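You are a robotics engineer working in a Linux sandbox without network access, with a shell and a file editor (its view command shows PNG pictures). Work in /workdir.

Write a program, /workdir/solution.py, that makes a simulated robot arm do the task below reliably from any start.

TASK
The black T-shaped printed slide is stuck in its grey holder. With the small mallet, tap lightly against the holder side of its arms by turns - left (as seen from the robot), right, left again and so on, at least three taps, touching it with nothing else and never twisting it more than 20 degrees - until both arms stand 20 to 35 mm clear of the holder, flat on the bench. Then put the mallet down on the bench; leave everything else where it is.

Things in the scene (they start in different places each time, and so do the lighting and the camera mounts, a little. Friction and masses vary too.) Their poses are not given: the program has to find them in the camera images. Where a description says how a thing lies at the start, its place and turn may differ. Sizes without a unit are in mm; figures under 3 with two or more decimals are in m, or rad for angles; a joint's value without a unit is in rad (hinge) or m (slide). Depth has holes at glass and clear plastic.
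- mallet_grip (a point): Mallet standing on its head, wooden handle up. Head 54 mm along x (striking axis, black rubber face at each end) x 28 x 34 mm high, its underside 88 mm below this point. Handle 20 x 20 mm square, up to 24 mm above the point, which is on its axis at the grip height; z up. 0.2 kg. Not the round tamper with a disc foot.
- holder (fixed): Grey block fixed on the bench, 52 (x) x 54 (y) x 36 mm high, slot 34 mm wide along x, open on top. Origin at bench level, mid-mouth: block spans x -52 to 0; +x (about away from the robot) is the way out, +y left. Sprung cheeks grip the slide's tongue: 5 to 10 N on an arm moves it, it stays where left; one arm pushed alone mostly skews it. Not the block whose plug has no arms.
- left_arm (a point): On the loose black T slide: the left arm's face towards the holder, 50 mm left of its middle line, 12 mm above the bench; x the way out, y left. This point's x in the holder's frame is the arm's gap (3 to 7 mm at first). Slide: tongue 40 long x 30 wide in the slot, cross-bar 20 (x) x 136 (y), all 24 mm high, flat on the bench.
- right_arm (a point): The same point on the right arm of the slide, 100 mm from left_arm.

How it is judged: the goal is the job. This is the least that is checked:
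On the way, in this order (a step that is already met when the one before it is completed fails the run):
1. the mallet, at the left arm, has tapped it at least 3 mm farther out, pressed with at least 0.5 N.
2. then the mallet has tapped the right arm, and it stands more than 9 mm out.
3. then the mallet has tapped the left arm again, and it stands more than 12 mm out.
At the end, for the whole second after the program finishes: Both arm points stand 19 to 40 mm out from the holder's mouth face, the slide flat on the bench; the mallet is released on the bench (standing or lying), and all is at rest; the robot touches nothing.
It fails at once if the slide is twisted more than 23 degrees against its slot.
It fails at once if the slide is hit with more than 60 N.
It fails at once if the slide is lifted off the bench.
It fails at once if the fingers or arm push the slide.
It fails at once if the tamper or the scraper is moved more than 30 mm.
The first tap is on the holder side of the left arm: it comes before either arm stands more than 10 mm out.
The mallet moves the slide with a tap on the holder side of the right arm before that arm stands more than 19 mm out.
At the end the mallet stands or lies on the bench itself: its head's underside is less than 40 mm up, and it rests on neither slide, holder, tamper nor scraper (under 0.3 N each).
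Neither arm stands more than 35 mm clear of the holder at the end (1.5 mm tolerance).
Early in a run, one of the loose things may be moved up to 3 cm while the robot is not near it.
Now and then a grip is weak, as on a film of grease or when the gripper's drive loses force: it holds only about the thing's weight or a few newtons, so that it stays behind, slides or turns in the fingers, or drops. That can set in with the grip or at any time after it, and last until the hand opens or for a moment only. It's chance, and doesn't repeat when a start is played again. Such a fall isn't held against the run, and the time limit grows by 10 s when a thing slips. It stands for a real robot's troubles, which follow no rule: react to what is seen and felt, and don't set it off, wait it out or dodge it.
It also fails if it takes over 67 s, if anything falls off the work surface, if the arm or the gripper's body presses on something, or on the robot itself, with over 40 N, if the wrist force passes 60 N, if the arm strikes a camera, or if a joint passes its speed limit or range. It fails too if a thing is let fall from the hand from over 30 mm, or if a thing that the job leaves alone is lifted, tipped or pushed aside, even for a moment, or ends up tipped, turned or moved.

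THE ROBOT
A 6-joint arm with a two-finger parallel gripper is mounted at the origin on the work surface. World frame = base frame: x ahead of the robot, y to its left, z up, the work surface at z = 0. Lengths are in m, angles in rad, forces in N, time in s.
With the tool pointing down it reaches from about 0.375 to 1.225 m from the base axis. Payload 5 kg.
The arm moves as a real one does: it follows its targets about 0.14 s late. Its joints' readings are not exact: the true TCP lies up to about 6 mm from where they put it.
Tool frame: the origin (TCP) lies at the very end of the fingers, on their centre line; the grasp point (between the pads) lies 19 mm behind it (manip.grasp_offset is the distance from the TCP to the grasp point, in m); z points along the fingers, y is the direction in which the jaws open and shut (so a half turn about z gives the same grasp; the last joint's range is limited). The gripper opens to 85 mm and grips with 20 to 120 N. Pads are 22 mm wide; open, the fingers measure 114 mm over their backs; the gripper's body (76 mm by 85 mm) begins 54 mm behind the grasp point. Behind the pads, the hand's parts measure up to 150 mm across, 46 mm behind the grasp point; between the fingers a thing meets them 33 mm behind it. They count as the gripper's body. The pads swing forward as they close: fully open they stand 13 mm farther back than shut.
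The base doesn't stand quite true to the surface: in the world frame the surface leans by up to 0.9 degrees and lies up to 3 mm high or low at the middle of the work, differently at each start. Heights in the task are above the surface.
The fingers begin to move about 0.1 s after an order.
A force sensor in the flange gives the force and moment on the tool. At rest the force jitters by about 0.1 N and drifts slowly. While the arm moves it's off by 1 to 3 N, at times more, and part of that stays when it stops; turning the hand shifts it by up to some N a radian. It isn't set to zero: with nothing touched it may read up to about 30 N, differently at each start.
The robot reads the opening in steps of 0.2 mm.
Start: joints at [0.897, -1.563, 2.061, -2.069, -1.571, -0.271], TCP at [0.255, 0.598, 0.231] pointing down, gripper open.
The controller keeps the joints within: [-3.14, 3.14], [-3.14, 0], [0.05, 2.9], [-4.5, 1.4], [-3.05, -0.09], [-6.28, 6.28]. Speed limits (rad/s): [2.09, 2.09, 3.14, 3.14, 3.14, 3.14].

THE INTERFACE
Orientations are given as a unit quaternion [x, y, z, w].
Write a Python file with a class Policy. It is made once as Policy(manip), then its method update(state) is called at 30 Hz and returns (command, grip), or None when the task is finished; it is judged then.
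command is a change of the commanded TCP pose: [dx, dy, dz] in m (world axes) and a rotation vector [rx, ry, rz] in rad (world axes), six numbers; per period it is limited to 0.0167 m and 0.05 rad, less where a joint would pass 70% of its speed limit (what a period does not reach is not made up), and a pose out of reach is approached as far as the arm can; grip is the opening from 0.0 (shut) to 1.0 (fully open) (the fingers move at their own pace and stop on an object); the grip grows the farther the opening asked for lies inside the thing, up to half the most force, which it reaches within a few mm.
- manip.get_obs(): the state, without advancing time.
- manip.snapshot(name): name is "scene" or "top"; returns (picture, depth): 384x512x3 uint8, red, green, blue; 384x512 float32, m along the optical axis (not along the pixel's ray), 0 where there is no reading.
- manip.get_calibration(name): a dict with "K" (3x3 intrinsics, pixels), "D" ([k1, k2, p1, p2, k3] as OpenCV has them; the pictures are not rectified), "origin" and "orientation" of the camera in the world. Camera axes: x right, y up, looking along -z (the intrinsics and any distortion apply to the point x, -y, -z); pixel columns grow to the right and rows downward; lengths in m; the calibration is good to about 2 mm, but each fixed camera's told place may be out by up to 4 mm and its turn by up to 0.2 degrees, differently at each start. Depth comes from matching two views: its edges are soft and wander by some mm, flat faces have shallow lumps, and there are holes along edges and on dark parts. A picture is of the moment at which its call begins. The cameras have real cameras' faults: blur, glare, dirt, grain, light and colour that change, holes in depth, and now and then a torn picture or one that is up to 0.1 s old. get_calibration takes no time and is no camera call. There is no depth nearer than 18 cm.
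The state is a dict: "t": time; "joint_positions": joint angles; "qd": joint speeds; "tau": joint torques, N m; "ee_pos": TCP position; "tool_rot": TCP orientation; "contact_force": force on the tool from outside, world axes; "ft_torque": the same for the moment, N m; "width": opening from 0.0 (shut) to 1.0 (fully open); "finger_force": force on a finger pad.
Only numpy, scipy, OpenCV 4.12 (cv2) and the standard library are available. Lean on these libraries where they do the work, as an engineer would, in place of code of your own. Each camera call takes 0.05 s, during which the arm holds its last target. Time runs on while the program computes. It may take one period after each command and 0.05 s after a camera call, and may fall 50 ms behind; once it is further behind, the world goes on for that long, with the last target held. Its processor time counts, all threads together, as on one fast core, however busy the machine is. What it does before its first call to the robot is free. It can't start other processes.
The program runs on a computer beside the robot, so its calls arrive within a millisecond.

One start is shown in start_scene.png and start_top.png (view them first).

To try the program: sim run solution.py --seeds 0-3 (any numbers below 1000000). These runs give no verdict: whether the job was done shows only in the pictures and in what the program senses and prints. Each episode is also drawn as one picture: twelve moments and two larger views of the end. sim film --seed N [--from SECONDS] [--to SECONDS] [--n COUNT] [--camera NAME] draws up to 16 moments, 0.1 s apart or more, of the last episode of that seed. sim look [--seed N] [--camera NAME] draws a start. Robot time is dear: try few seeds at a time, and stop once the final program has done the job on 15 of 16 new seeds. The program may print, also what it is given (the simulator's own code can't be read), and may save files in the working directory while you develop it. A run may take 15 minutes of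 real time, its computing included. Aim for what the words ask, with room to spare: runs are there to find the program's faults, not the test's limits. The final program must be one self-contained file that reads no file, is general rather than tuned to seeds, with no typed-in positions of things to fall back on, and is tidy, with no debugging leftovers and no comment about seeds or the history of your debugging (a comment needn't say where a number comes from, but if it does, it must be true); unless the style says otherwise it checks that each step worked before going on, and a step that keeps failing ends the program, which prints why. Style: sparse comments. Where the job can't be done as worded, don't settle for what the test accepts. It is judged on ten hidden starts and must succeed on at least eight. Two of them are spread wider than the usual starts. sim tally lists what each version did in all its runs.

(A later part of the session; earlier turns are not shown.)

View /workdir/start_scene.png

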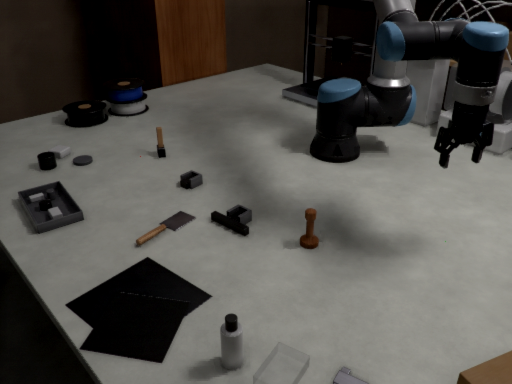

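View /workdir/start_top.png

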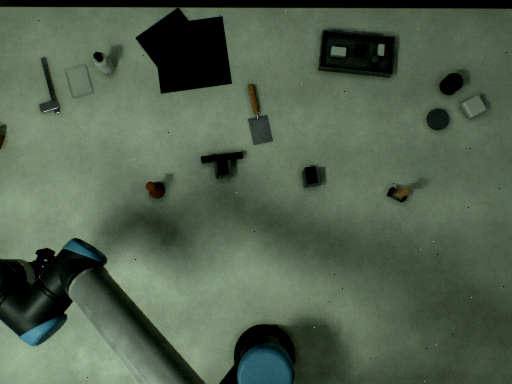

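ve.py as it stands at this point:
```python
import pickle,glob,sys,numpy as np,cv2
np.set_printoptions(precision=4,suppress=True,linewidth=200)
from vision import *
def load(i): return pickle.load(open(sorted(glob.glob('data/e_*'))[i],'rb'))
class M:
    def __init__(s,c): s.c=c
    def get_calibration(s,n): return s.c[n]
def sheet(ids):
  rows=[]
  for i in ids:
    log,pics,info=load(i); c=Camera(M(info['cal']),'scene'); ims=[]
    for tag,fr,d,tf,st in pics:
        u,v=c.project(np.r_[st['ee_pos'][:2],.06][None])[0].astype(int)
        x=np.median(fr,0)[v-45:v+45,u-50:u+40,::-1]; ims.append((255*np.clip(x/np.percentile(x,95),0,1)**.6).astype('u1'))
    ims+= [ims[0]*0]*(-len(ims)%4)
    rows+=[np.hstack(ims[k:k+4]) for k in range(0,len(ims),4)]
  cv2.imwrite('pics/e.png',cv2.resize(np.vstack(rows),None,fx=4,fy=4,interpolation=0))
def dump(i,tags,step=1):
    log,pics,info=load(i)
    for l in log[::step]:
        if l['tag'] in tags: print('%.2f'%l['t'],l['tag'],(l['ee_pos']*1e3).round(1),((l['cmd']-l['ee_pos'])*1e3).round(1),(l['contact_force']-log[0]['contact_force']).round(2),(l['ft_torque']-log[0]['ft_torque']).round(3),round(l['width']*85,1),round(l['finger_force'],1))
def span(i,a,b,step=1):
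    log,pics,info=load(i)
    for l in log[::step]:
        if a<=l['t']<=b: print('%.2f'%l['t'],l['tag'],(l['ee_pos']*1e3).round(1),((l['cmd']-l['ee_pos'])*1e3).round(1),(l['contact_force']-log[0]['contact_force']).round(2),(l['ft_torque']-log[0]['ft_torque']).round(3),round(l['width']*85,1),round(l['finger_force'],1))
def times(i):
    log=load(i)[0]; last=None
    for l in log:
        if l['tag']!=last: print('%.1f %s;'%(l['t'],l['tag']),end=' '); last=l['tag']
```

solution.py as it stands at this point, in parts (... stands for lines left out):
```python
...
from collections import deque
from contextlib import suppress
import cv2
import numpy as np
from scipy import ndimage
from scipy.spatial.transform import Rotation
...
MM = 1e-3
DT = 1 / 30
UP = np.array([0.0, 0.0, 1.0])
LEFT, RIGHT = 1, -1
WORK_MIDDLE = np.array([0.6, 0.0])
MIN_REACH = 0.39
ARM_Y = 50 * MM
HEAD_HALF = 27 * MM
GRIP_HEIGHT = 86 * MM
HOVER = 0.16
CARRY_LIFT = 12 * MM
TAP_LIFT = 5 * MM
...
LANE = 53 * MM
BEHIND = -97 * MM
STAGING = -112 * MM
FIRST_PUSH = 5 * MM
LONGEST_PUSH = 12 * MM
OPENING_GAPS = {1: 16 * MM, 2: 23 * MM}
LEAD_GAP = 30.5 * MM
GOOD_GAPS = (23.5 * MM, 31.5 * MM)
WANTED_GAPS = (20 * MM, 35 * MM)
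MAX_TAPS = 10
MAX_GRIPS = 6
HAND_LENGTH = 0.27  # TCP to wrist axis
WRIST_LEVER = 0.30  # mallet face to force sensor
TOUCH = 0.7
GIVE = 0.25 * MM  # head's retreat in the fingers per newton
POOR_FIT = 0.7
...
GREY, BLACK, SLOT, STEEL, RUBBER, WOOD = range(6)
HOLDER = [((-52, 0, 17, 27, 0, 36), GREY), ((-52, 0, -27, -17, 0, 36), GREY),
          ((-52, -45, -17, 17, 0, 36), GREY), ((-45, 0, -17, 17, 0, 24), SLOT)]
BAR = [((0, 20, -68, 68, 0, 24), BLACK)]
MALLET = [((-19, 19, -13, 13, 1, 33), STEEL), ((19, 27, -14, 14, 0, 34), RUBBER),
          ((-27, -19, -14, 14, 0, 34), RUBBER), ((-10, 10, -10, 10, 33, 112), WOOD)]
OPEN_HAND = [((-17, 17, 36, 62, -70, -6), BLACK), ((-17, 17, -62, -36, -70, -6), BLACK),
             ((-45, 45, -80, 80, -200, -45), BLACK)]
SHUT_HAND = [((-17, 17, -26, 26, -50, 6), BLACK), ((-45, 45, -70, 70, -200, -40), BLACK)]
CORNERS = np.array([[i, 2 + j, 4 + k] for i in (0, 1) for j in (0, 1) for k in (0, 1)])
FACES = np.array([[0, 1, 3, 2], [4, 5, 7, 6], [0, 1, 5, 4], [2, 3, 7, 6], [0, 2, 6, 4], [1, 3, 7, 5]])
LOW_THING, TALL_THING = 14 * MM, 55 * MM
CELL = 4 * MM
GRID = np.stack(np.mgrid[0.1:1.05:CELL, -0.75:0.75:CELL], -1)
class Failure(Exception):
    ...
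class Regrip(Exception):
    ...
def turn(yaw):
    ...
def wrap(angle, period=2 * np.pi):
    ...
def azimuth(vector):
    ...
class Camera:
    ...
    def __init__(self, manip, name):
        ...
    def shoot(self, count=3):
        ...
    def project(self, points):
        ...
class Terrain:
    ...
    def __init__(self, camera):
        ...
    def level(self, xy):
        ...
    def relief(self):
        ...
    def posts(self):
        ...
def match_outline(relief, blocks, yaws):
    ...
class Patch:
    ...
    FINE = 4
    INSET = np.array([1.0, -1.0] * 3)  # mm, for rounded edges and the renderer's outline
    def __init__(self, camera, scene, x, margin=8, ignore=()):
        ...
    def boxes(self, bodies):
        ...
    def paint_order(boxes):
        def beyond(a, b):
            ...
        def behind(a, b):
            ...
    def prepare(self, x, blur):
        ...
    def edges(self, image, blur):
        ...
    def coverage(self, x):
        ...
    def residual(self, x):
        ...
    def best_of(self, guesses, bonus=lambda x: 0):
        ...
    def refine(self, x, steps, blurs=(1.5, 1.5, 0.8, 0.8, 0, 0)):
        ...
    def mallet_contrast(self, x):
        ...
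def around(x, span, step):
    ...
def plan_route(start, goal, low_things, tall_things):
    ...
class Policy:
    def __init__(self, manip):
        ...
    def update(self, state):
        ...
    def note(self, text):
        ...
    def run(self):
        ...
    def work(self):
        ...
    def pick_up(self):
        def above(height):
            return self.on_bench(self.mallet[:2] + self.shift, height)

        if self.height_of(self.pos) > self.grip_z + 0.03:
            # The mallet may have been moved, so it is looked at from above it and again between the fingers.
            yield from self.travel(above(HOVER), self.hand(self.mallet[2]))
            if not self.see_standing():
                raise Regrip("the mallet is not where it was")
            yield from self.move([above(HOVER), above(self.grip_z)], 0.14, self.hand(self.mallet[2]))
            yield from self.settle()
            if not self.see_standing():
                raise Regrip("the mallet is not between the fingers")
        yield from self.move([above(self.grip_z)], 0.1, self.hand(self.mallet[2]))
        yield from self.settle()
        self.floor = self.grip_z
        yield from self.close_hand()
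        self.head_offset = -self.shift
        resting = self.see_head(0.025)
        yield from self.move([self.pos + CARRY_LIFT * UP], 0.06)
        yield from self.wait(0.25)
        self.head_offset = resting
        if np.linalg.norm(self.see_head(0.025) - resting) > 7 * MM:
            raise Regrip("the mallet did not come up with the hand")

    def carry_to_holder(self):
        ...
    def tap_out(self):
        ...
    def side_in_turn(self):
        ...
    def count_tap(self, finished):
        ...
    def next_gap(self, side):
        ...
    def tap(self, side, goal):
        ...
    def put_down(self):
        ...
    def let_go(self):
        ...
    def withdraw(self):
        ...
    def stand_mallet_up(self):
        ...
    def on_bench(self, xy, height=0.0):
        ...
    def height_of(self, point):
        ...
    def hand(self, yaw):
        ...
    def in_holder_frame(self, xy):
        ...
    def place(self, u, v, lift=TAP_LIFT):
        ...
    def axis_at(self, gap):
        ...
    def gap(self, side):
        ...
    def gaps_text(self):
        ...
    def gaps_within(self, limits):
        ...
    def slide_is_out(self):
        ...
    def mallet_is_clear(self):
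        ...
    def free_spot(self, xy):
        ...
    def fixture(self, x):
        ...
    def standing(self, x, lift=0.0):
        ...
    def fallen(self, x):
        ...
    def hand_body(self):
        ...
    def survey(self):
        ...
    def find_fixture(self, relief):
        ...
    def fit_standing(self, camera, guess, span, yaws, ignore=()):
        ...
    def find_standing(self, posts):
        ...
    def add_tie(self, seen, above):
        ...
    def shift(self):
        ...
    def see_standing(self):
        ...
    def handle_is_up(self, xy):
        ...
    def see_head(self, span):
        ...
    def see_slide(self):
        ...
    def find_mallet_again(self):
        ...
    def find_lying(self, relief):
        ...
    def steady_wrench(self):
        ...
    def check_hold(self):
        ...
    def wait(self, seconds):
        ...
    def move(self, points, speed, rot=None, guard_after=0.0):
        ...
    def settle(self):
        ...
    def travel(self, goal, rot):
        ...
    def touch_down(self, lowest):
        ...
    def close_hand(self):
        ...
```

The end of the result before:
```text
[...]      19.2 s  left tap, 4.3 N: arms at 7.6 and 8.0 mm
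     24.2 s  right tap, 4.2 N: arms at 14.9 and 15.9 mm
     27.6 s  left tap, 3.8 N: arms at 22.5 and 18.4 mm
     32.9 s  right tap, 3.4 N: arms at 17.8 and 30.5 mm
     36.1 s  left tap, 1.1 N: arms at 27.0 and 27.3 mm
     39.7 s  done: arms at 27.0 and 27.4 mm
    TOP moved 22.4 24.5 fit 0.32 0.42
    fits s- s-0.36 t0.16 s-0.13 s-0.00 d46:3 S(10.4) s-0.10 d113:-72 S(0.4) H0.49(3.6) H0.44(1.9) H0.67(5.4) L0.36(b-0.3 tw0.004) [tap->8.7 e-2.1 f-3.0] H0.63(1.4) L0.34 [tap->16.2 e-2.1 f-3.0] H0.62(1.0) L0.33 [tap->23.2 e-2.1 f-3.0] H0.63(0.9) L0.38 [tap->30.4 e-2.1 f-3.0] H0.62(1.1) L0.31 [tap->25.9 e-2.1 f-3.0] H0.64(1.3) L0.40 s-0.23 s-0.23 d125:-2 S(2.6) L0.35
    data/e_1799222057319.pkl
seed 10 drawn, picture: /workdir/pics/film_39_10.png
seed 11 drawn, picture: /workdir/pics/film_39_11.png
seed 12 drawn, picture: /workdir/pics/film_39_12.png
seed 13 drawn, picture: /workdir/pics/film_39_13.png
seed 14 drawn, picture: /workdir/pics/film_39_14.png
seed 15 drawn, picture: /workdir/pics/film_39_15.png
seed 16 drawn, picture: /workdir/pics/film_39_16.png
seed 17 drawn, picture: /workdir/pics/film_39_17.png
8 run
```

```bash
cd /workdir; cat >> ve.py <<'E'
def byname(n):
    return [i for i,f in enumerate(sorted(glob.glob('data/e_*'))) if n in f][0]
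def sheet2(names,tags=('head',),n=8,z=3):
  rows=[]
  for nm in names:
    log,pics,info=load(byname(nm)); c=Camera(M(info['cal']),'scene'); ims=[]
    for tag,fr,d,tf,st in pics:
        if tag not in tags: continue
        u,v=c.project(np.r_[st['ee_pos'][:2],.05][None])[0].astype(int)
        x=np.median(fr,0)[v-28:v+32,u-36:u+24,::-1]; ims.append((255*np.clip(x/np.percentile(x,95),0,1)**.6).astype('u1'))
    ims+= [ims[0]*0]*(-len(ims)%n)
    rows+=[np.hstack(ims[k:k+n]) for k in range(0,len(ims),n)]
  cv2.imwrite('pics/e.png',cv2.resize(np.vstack(rows),None,fx=z,fy=z,interpolation=0))
E
python3 -c "
from ve import *
sheet2(['059518','086196','057319'],n=7,z=4); i=byname('086196'); span(i,6.9,9.8,3); print(); span(i,17.5,21.5,4); span(i,34.7,35.9,2)"
```

View /workdir/pics/e.png

```text
6.91 pick_up/settle [ 375.2 -314.4   69.6] [-0.1 -0.1 -0. ] [-4.31  3.62  0.39] [ 0.198  0.346 -0.161] 84.9 0.0
7.01 pick_up/close_hand [ 375.1 -314.5   69.6] [-0. -0. -0.] [-4.16  3.68  0.67] [ 0.191  0.351 -0.17 ] 84.9 0.0
7.11 pick_up/close_hand [ 375.1 -314.5   69.6] [-0. -0. -0.] [-4.18  3.58  0.53] [ 0.188  0.345 -0.176] 77.4 0.0
7.21 pick_up/close_hand [ 375.  -314.5   69.6] [ 0.  0. -0.] [-4.22  3.67  0.7 ] [ 0.202  0.351 -0.147] 63.7 0.0
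7.31 pick_up/close_hand [ 375.  -314.5   69.6] [-0. -0. -0.] [-4.08  3.5   0.37] [ 0.196  0.346 -0.173] 48.8 0.0
7.41 pick_up/close_hand [ 375.1 -314.5   69.6] [-0.  0. -0.] [-4.3  3.7  0.3] [ 0.179  0.346 -0.169] 33.3 0.0
7.51 pick_up/close_hand/wait [ 375.1 -314.5   69.7] [-0.1  0.  -0.1] [-3.45  5.25  4.46] [ 0.748  0.148 -0.171] 19.3 57.8
7.61 pick_up/close_hand/wait [ 375.1 -314.5   69.7] [-0.1  0.  -0.1] [-3.57  4.95  3.26] [ 0.641  0.199 -0.17 ] 19.3 57.9
7.71 pick_up/move [ 375.1 -314.5   69.7] [-0.1  0.  -0. ] [-3.55  5.19  3.23] [ 0.622  0.202 -0.18 ] 19.3 57.9
7.96 pick_up/move [ 375.1 -314.5   69.7] [-0.1  0.   1.9] [-3.54  4.63  1.39] [ 0.453  0.181 -0.172] 19.3 57.9
8.06 pick_up/move [ 374.9 -314.3   70.5] [ 0.1 -0.2  6. ] [-4.41  3.4  -2.44] [ 0.197  0.343 -0.154] 19.3 58.0
8.16 pick_up/move [ 374.9 -314.3   73.6] [ 0.1 -0.2  7. ] [-4.36  3.46 -2.49] [ 0.198  0.334 -0.16 ] 19.3 58.0
8.26 pick_up/move [ 375.  -314.4   77.9] [ 0.1 -0.1  3.7] [-3.8   3.4  -2.07] [ 0.203  0.324 -0.165] 19.3 58.0
8.36 pick_up/wait [ 375.  -314.5   80.6] [ 0.  -0.   1.1] [-4.13  3.7  -1.66] [ 0.202  0.324 -0.168] 19.3 58.0
8.46 pick_up/wait [ 375.  -314.4   81.3] [ 0.  -0.1  0.3] [-4.68  3.74 -2.61] [ 0.223  0.342 -0.164] 19.3 58.0
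8.56 let_go/settle [ 375.  -314.4   81.5] [ 0.  -0.1  0.1] [-4.32  4.04 -2.36] [ 0.209  0.343 -0.18 ] 19.3 58.0
8.81 let_go/touch_down/wait [ 375.  -314.4   81.5] [ 0.1 -0.1  0.1] [-4.66  3.81 -2.42] [ 0.209  0.342 -0.176] 19.3 58.1
8.91 let_go/touch_down/wait [ 375.  -314.4   81.5] [ 0.1 -0.1  0.1] [-4.5   3.79 -2.38] [ 0.208  0.343 -0.18 ] 19.3 58.1
9.01 let_go/touch_down [ 375.  -314.4   81.5] [ 0.1 -0.1 -0.6] [-4.46  3.91 -2.24] [ 0.217  0.342 -0.18 ] 19.3 58.1
9.11 let_go/touch_down [ 375.  -314.4   81.2] [ 0.1 -0.1 -0.9] [-4.34  3.88 -2.21] [ 0.21   0.338 -0.187] 19.3 58.1
9.21 let_go/touch_down [ 375.  -314.4   80.6] [ 0.1 -0.1 -1. ] [-4.18  3.76 -1.95] [ 0.216  0.351 -0.164] 19.3 58.1
9.31 let_go/touch_down [ 375.  -314.4   79.9] [ 0.1 -0.1 -1. ] [-4.06  3.68 -1.8 ] [ 0.207  0.337 -0.166] 19.3 58.1
9.41 let_go/touch_down [ 375.  -314.4   79.2] [ 0.1 -0.1 -1. ] [-4.19  4.07 -1.82] [ 0.206  0.355 -0.172] 19.3 58.1
9.51 let_go/touch_down [ 375.  -314.4   78.5] [ 0.1 -0.1 -1. ] [-4.17  3.81 -1.6 ] [ 0.208  0.347 -0.175] 19.3 58.1
9.61 let_go/touch_down [ 375.  -314.4   77.8] [ 0.1 -0.1 -1. ] [-4.27  3.69 -1.73] [ 0.188  0.353 -0.16 ] 19.3 58.1
9.71 let_go/touch_down [ 375.  -314.4   77.1] [ 0.1 -0.1 -1. ] [-4.51  3.99 -1.59] [ 0.21   0.358 -0.159] 19.3 58.1

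17.61 pick_up/close_hand/wait [ 375.6 -314.8   69.8] [-0.1  0.1 -0.1] [-3.76  4.75  3.17] [ 0.476  0.221 -0.184] 19.3 58.0
17.74 pick_up/move [ 375.6 -314.8   69.8] [-0.1  0.1 -0.1] [-3.87  4.61  2.89] [ 0.462  0.217 -0.173] 19.3 58.0
18.02 pick_up/move [ 375.5 -314.8   69.9] [-0.1  0.   3.3] [-4.24  3.43 -1.63] [ 0.152  0.326 -0.166] 19.3 58.1
18.16 pick_up/move [ 375.3 -314.5   72.3] [ 0.1 -0.2  7.3] [-4.2   3.22 -2.17] [ 0.203  0.366 -0.173] 19.3 58.1
18.29 pick_up/move [ 375.4 -314.6   77.9] [ 0.1 -0.1  3.7] [-3.54  3.37 -2.01] [ 0.209  0.332 -0.146] 19.3 58.1
18.43 pick_up/wait [ 375.4 -314.7   81. ] [ 0.  -0.1  0.7] [-4.25  3.65 -1.99] [ 0.209  0.331 -0.165] 19.3 58.1
18.56 pick_up/wait [ 375.4 -314.6   81.5] [ 0.  -0.1  0.2] [-4.07  3.81 -2.24] [ 0.219  0.334 -0.169] 19.3 58.1
18.84 carry_to_holder/move [ 375.4 -314.6   81.5] [1.9 1.2 0.1] [-4.36  3.79 -2.09] [ 0.213  0.34  -0.166] 19.3 58.1
18.98 carry_to_holder/move [ 377.2 -313.3   81.5] [10.6  7.7  0. ] [-5.38  2.87 -2.21] [ 0.111  0.468 -0.156] 19.3 58.1
19.11 carry_to_holder/move [ 385.7 -307.1   81.5] [17.8 13.1 -0. ] [-5.98  3.08 -1.72] [ 0.14   0.453 -0.174] 19.3 58.1
19.24 carry_to_holder/move [ 400.  -296.6   81.4] [19.5 14.4 -0. ] [-4.32  3.94 -2.12] [ 0.239  0.38  -0.202] 19.3 58.1
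19.38 carry_to_holder/move [ 415.8 -284.9   81.3] [19.8 14.6 -0. ] [-4.19  4.73 -2.13] [ 0.29   0.353 -0.192] 19.3 58.1
19.51 carry_to_holder/move [ 431.8 -273.1   81.2] [19.8 14.6 -0. ] [-4.2   5.1  -1.77] [ 0.323  0.359 -0.211] 19.3 58.1
19.64 carry_to_holder/move [ 447.8 -261.2   81.1] [19.8 14.6 -0. ] [-4.72  5.48 -1.92] [ 0.357  0.347 -0.238] 19.3 58.1
19.77 carry_to_holder/move [ 463.8 -249.4   81. ] [19.8 14.6 -0. ] [-3.08  6.22 -1.59] [ 0.392  0.319 -0.227] 19.3 58.1
19.91 carry_to_holder/move [ 479.9 -237.5   80.9] [19.8 14.6 -0. ] [-3.48  6.47 -1.56] [ 0.43   0.294 -0.238] 19.3 58.1
20.04 carry_to_holder/move [ 495.9 -225.7   80.8] [19.8 14.6 -0. ] [-2.9   6.85 -2.97] [ 0.456  0.278 -0.254] 19.3 58.1
20.18 carry_to_holder/move [ 511.9 -213.9   80.7] [18.  13.3 -0. ] [-2.66  8.13 -2.6 ] [ 0.496  0.244 -0.254] 19.3 58.1
20.31 carry_to_holder/move [ 526.2 -203.3   80.7] [ 9.3  6.9 -0.1] [-0.48  7.45 -0.83] [ 0.562  0.114 -0.254] 19.3 58.1
20.44 carry_to_holder/move [ 533.7 -197.6   80.5] [ 2.1  1.4 -0.3] [-1.05  8.21 -2.06] [ 0.569  0.127 -0.253] 19.3 58.1
20.57 carry_to_holder/move [ 535.4 -196.3   80. ] [ 0.3  0.1 -4.3] [-1.12  7.18 -1.56] [ 0.535  0.164 -0.251] 19.3 58.1
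20.71 carry_to_holder/touch_down/wait [ 535.7 -196.2   76.8] [ 0.1 -0.1 -2.1] [-1.54  7.4  -1.55] [ 0.534  0.192 -0.263] 19.3 58.1
20.84 carry_to_holder/touch_down/wait [ 535.6 -196.1   74.8] [ 0.2 -0.1 -0.2] [-1.69  7.7  -1.68] [ 0.526  0.213 -0.257] 19.3 58.1
20.98 carry_to_holder/touch_down [ 535.6 -196.1   74.5] [ 0.1 -0.1 -0.6] [-1.64  7.41 -1.33] [ 0.534  0.226 -0.254] 19.1 62.1
21.11 let_go/touch_down/wait [ 535.7 -196.1   74. ] [-0.   0.   0.3] [-1.76  7.71 -0.92] [ 0.536  0.193 -0.262] 19.8 12.5
21.24 let_go/touch_down/wait [ 535.6 -196.1   74.2] [ 0.  -0.   0.1] [-1.51  7.69 -0.56] [ 0.553  0.144 -0.256] 19.8 11.7
21.38 let_go/touch_down [ 535.6 -196.1   74.2] [ 0.  -0.  -0.8] [-2.44  7.87  1.69] [ 0.636  0.317 -0.26 ] 19.8 12.0
34.76 tap_out/tap/tap [ 611.6 -313.1   73.9] [ 6.8 -0.9  0.2] [-2.14  7.52 -2.07] [ 0.529  0.253 -0.257] 20.8 59.8
34.83 tap_out/tap/tap [ 614.1 -313.4   73.9] [ 7.2 -0.9  0.1] [-2.57  8.28 -1.59] [ 0.536  0.225 -0.248] 20.8 59.8
34.89 tap_out/tap/tap [ 617.  -313.8   73.9] [ 7.4 -1.   0.1] [-2.54  8.11 -1.33] [ 0.531  0.228 -0.259] 20.8 59.8
34.96 tap_out/tap/tap [ 619.9 -314.1   73.9] [ 6.8 -0.9  0.1] [-3.62  8.07 -1.4 ] [ 0.68   0.691 -0.251] 20.8 59.7
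35.02 tap_out/tap/tap [ 622.6 -314.3   73.8] [ 4.5 -0.7  0.3] [-4.58  9.27 -1.38] [ 1.219  1.145 -0.241] 20.8 59.8
35.09 tap_out/tap/tap [ 624.8 -314.5   73.7] [ 2.4 -0.6  0.4] [-4.9   9.35 -1.5 ] [ 1.25   1.191 -0.23 ] 20.8 59.8
35.16 tap_out/tap/tap [ 625.9 -314.6   73.6] [ 1.2 -0.5  0.4] [-4.89  9.93 -1.44] [ 1.255  1.258 -0.235] 20.8 59.8
35.23 tap_out/tap/tap [ 626.4 -314.6   73.6] [ 0.8 -0.4  0.5] [-5.44 10.13 -1.13] [ 1.289  1.298 -0.251] 20.8 59.8
35.29 tap_out/tap/tap [ 626.6 -314.6   73.6] [ 0.6 -0.4  0.5] [-5.5  10.17 -1.35] [ 1.284  1.317 -0.244] 20.8 59.8
35.36 tap_out/tap/tap [ 626.7 -314.6   73.6] [ 0.6 -0.4  0.5] [-5.45  9.99 -1.28] [ 1.268  1.307 -0.251] 20.8 59.8
35.42 tap_out/tap/tap [ 626.7 -314.6   73.6] [ 0.5 -0.4  0.5] [-5.42  9.93 -1.27] [ 1.278  1.341 -0.237] 20.8 59.8
35.49 tap_out/tap/tap [ 626.8 -314.6   73.6] [ 0.5 -0.4  0.5] [-5.41  9.82 -1.32] [ 1.298  1.336 -0.221] 20.8 59.8
35.56 tap_out/move [ 626.8 -314.6   73.6] [ 0.5 -0.4  0.5] [-5.49 10.05 -1.05] [ 1.3    1.341 -0.236] 20.8 59.8
35.62 tap_out/move [ 626.8 -314.6   73.6] [-0.4 -0.3  0.5] [-5.5   9.93 -1.23] [ 1.313  1.345 -0.23 ] 20.8 59.8
35.69 tap_out/move [ 626.6 -314.7   73.6] [-3.4  0.1  0.5] [-4.59  9.29 -2.05] [ 1.079  1.046 -0.258] 20.8 59.8
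35.76 tap_out/move [ 625.9 -314.7   73.7] [-8.7  0.8  0.4] [-2.49  8.2  -2.16] [ 0.661  0.466 -0.259] 20.8 59.7
35.83 tap_out/move [ 623.6 -314.6   73.9] [-14.6   1.6   0.2] [-0.29  7.45 -1.6 ] [ 0.451  0.088 -0.283] 20.8 59.7
35.89 tap_out/move [ 618.8 -314.1   73.9] [-18.8   2.2   0.2] [-0.34  7.82 -1.24] [ 0.518  0.046 -0.268] 20.8 59.7
```

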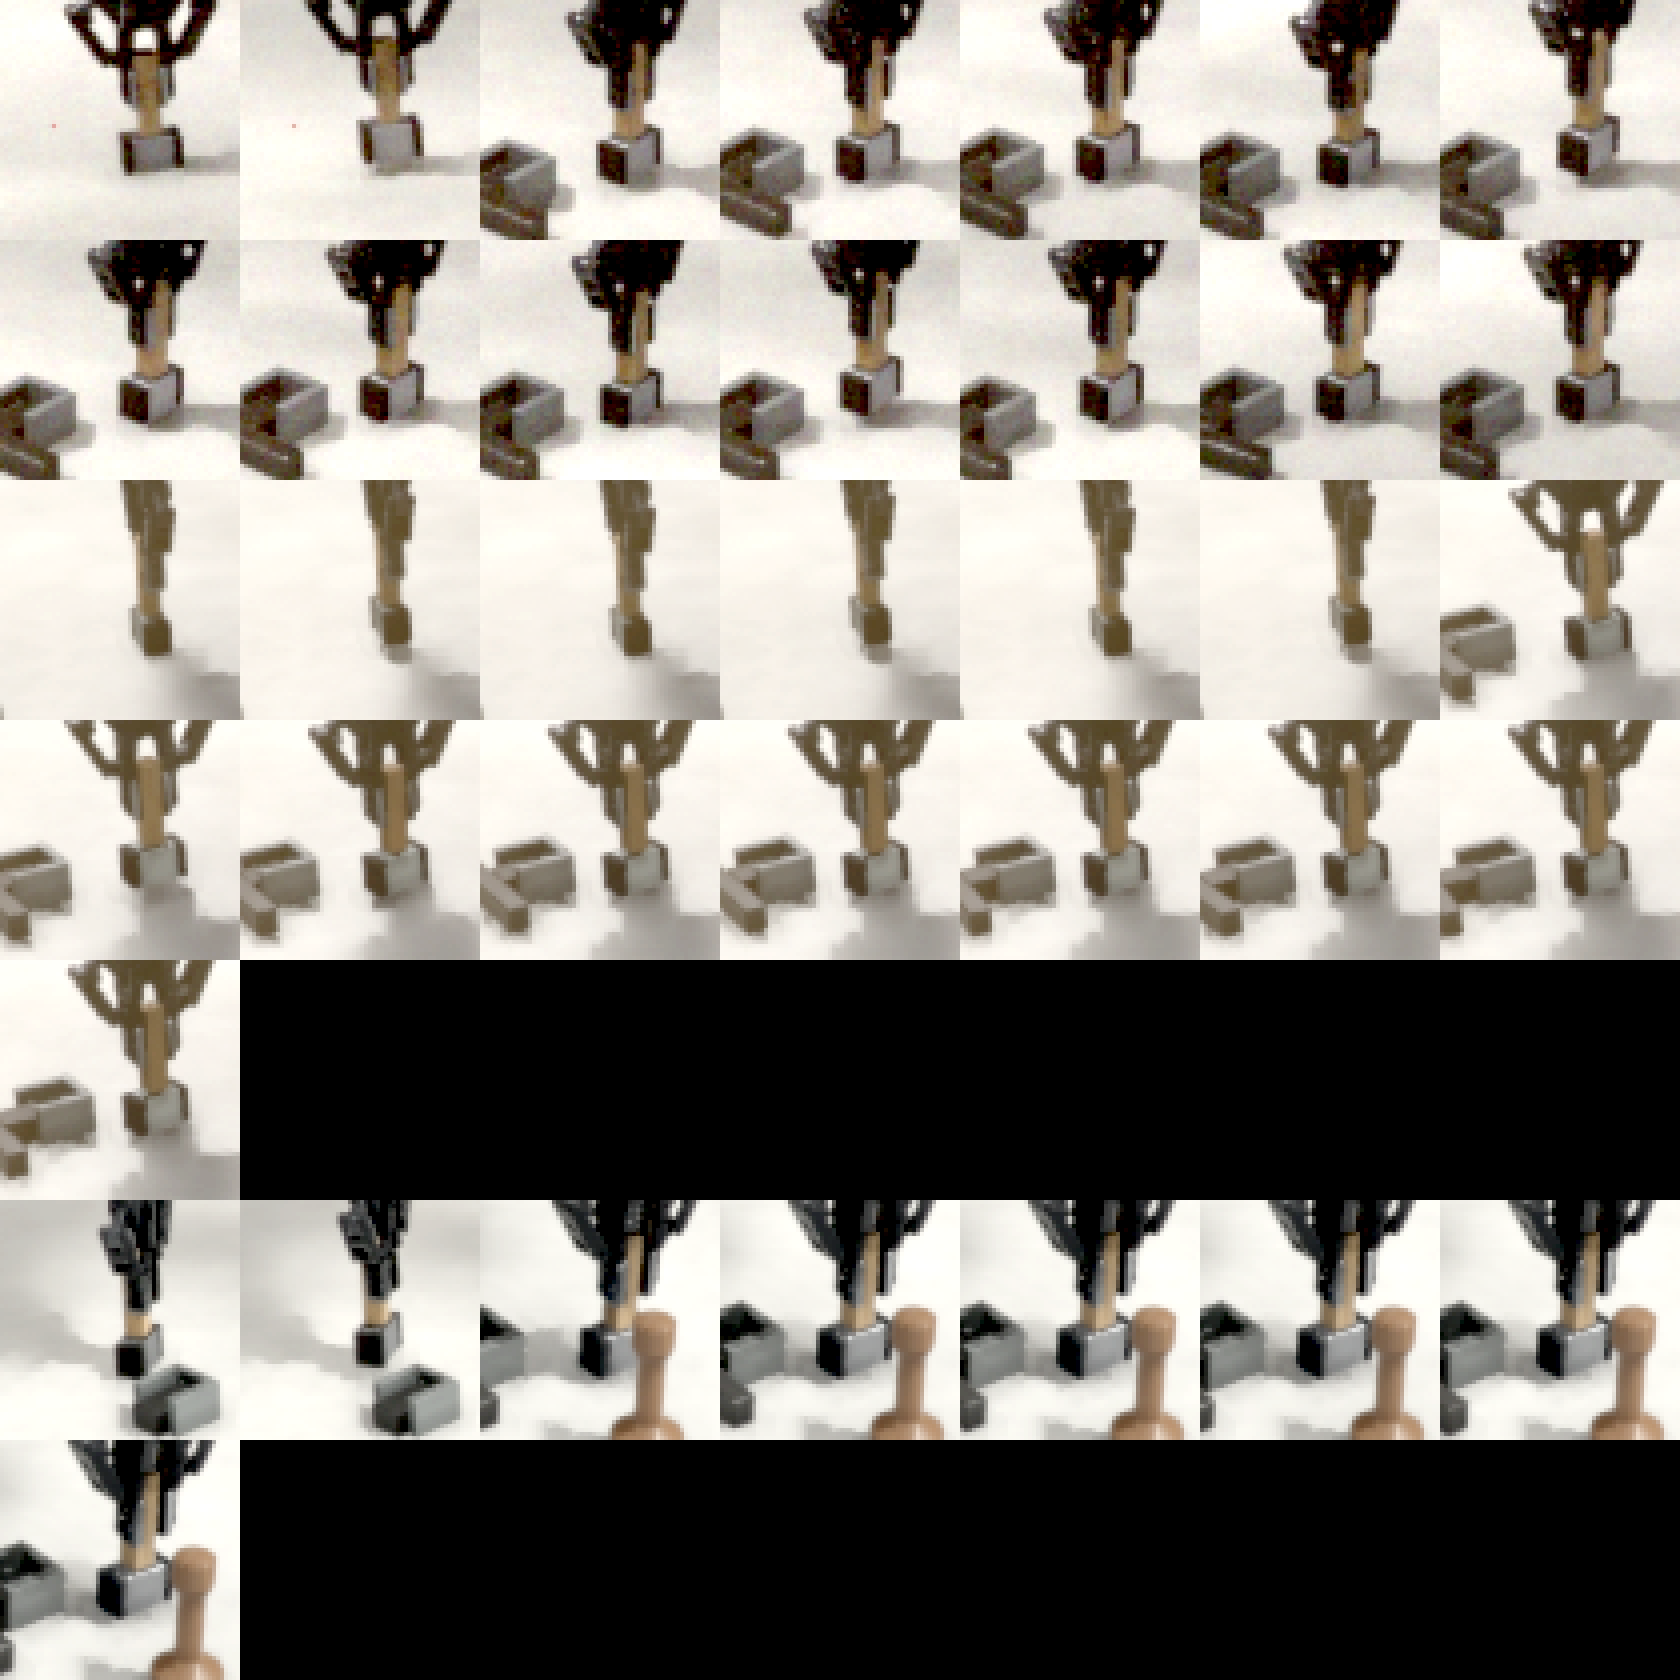

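```bash
cd /workdir; cat > t6.py <<'E'
from ve import load,M,span,byname
import solution as S,numpy as np,glob,time,sys
from scipy.spatial.transform import Rotation
MM=1e-3
N=len(glob.glob('data/e_*'))
D=[load(i) for i in range(N-8,N)]
def mk(d):
    log,pics,info=d; m=M(info['cal']); m.grasp_offset=.0187; p=S.Policy(m)
    for k in('holder','slide','slope','ties'): setattr(p,k,info[k])
    return p,pics
for d in D:
    i=d[2]; R=S.turn(i['holder'][2])[:2,:2]
    print([ (t[2:]@R*1e3).round(1) for t in i['ties']], (-i['head_offset']@R*1e3).round(1), round(d[0][-200]['width']*85,1), round(max(l['width'] for l in d[0][-400:-250])*85,1))
def run(name,scene,v=False):
  o=[];o2=[]
  for d in D:
    p,pics=mk(d); H=[q for q in pics if q[0]=='head']; r=[]
    for n,(_,fr,_,_,st) in enumerate(H[:2]+H[-3:]):
        p.side.frames=fr; p.tcp=st['ee_pos']; p.tool=Rotation.from_quat(st['tool_rot']); p.hold=1; p.mallet=np.r_[p.tcp[:2],0]
        guess=np.r_[p.tcp[:2]-p.shift,S.azimuth(p.tool.apply([0,1,0]))]; lift=(0,.012,.005,.005,.005)[n]
        ignore=p.hand_body()+p.fixture(np.r_[p.holder,p.slide])
        patch=S.Patch(p.side,lambda x:scene(p,x,lift),guess,12,ignore)
        for k in range(3):
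          x,c=patch.refine(guess+np.r_[np.random.uniform(-.007,.007,2),0],[2*MM,2*MM,0])
          r.append(np.r_[(x[:2]-p.tcp[:2])*1e3,c])
    r=np.array(r); o.append(np.r_[np.linalg.norm(r[6:,:2].std(0)),np.linalg.norm(r[:3,:2].mean(0)-r[3:6,:2].mean(0)),r[:,2].mean()])
    if v: print(o[-1])
  print(name,np.mean(o,0),np.max(o,0))
if __name__=='__main__':
  np.random.seed(0)
  run('base',lambda p,x,l:p.standing(x,l),True)
  SH=[((-30,30,-17,17,-3,0),9)]
  run('shadow',lambda p,x,l:p.standing(x,l)+[(SH,p.on_bench(x),S.turn(x[2]))],True)
  M2=[((-19,19,-13,13,1,29),3),((-19,19,-12,12,27,33),8)]+S.MALLET[1:]
  run('rim',lambda p,x,l:[(M2,p.on_bench(x,l),S.turn(x[2]))])
  run('rim+sh',lambda p,x,l:[(M2,p.on_bench(x,l),S.turn(x[2])),(SH,p.on_bench(x),S.turn(x[2]))])
  for a,b,c in ((18,2,32),(20,2,32),(21,1,33),(20,0,34)):
    M3=[((-a,a,-12,12,2,32),3),((a,27,-14,14,b,c),4),((-27,-a,-14,14,b,c),4),((-10,10,-10,10,32,112),5)]
    run('m%s'%((a,b,c),),lambda p,x,l:[(M3,p.on_bench(x,l),S.turn(x[2]))])
E
OMP_NUM_THREADS=1 python3 t6.py
```

```text
[array([-3.5, -2.1]), array([-3.8, -2.3])] [-0.1  2.4] 19.1 19.1
[array([-0.4, -3.2]), array([0.9, 7.1])] [2.  2.7] 19.1 19.1
[array([ 3.7, -0.5]), array([3.8, 2.2])] [3.7 0.1] 19.3 19.3
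[array([-0.2, -4.1]), array([-1.4, -4.3])] [ 0.8 -6.2] 19.3 19.3
[array([-4.2, -8.7]), array([-6. , -7.2])] [-2.5 -9.6] 19.1 19.1
[array([-5.4,  1.6]), array([ 1.1, 13.7])] [-1.1  7.2] 19.1 19.1
[array([-6.7, -3.1]), array([-6.4, -4.9])] [-1.9 -3.7] 19.1 19.1
[array([ -3.3, -15.4]), array([ -3.8, -12.1])] [ -0.9 -13.7] 20.8 20.8
[0.3689 1.2308 0.2384]
[0.442  2.7594 0.2201]
[1.1704 0.7632 0.1797]
[1.043  0.3165 0.3228]
[0.8786 1.7665 0.3365]
[0.5886 1.6337 0.5663]
[3.2592 1.2538 0.3589]
[ 0.8668 17.4409  0.3303]
base [1.0772 3.3956 0.3191] [ 3.2592 17.4409  0.5663]
[0.4846 1.4527 0.217 ]
[0.2074 3.137  0.2019]
[0.8853 2.1438 0.2169]
[0.9387 0.1818 0.2995]
[0.3894 2.2256 0.311 ]
[0.6853 1.0381 0.5773]
[1.2999 1.7693 0.2985]
[0.9836 1.6225 0.243 ]
shadow [0.7343 1.6963 0.2956] [1.2999 3.137  0.5773]
rim [0.9039 2.8734 0.3052] [ 3.4477 15.1716  0.5536]
rim+sh [0.6856 1.4602 0.2837] [1.2367 2.4657 0.565 ]
m(18, 2, 32) [0.5329 1.6875 0.297 ] [0.9563 4.3002 0.5649]
m(20, 2, 32) [0.6083 0.8577 0.3212] [0.906  2.9893 0.5625]
m(21, 1, 33) [1.0157 1.0424 0.3509] [1.8678 3.0009 0.5733]
m(20, 0, 34) [1.3052 1.9393 0.337 ] [2.6289 6.0283 0.5685]
```

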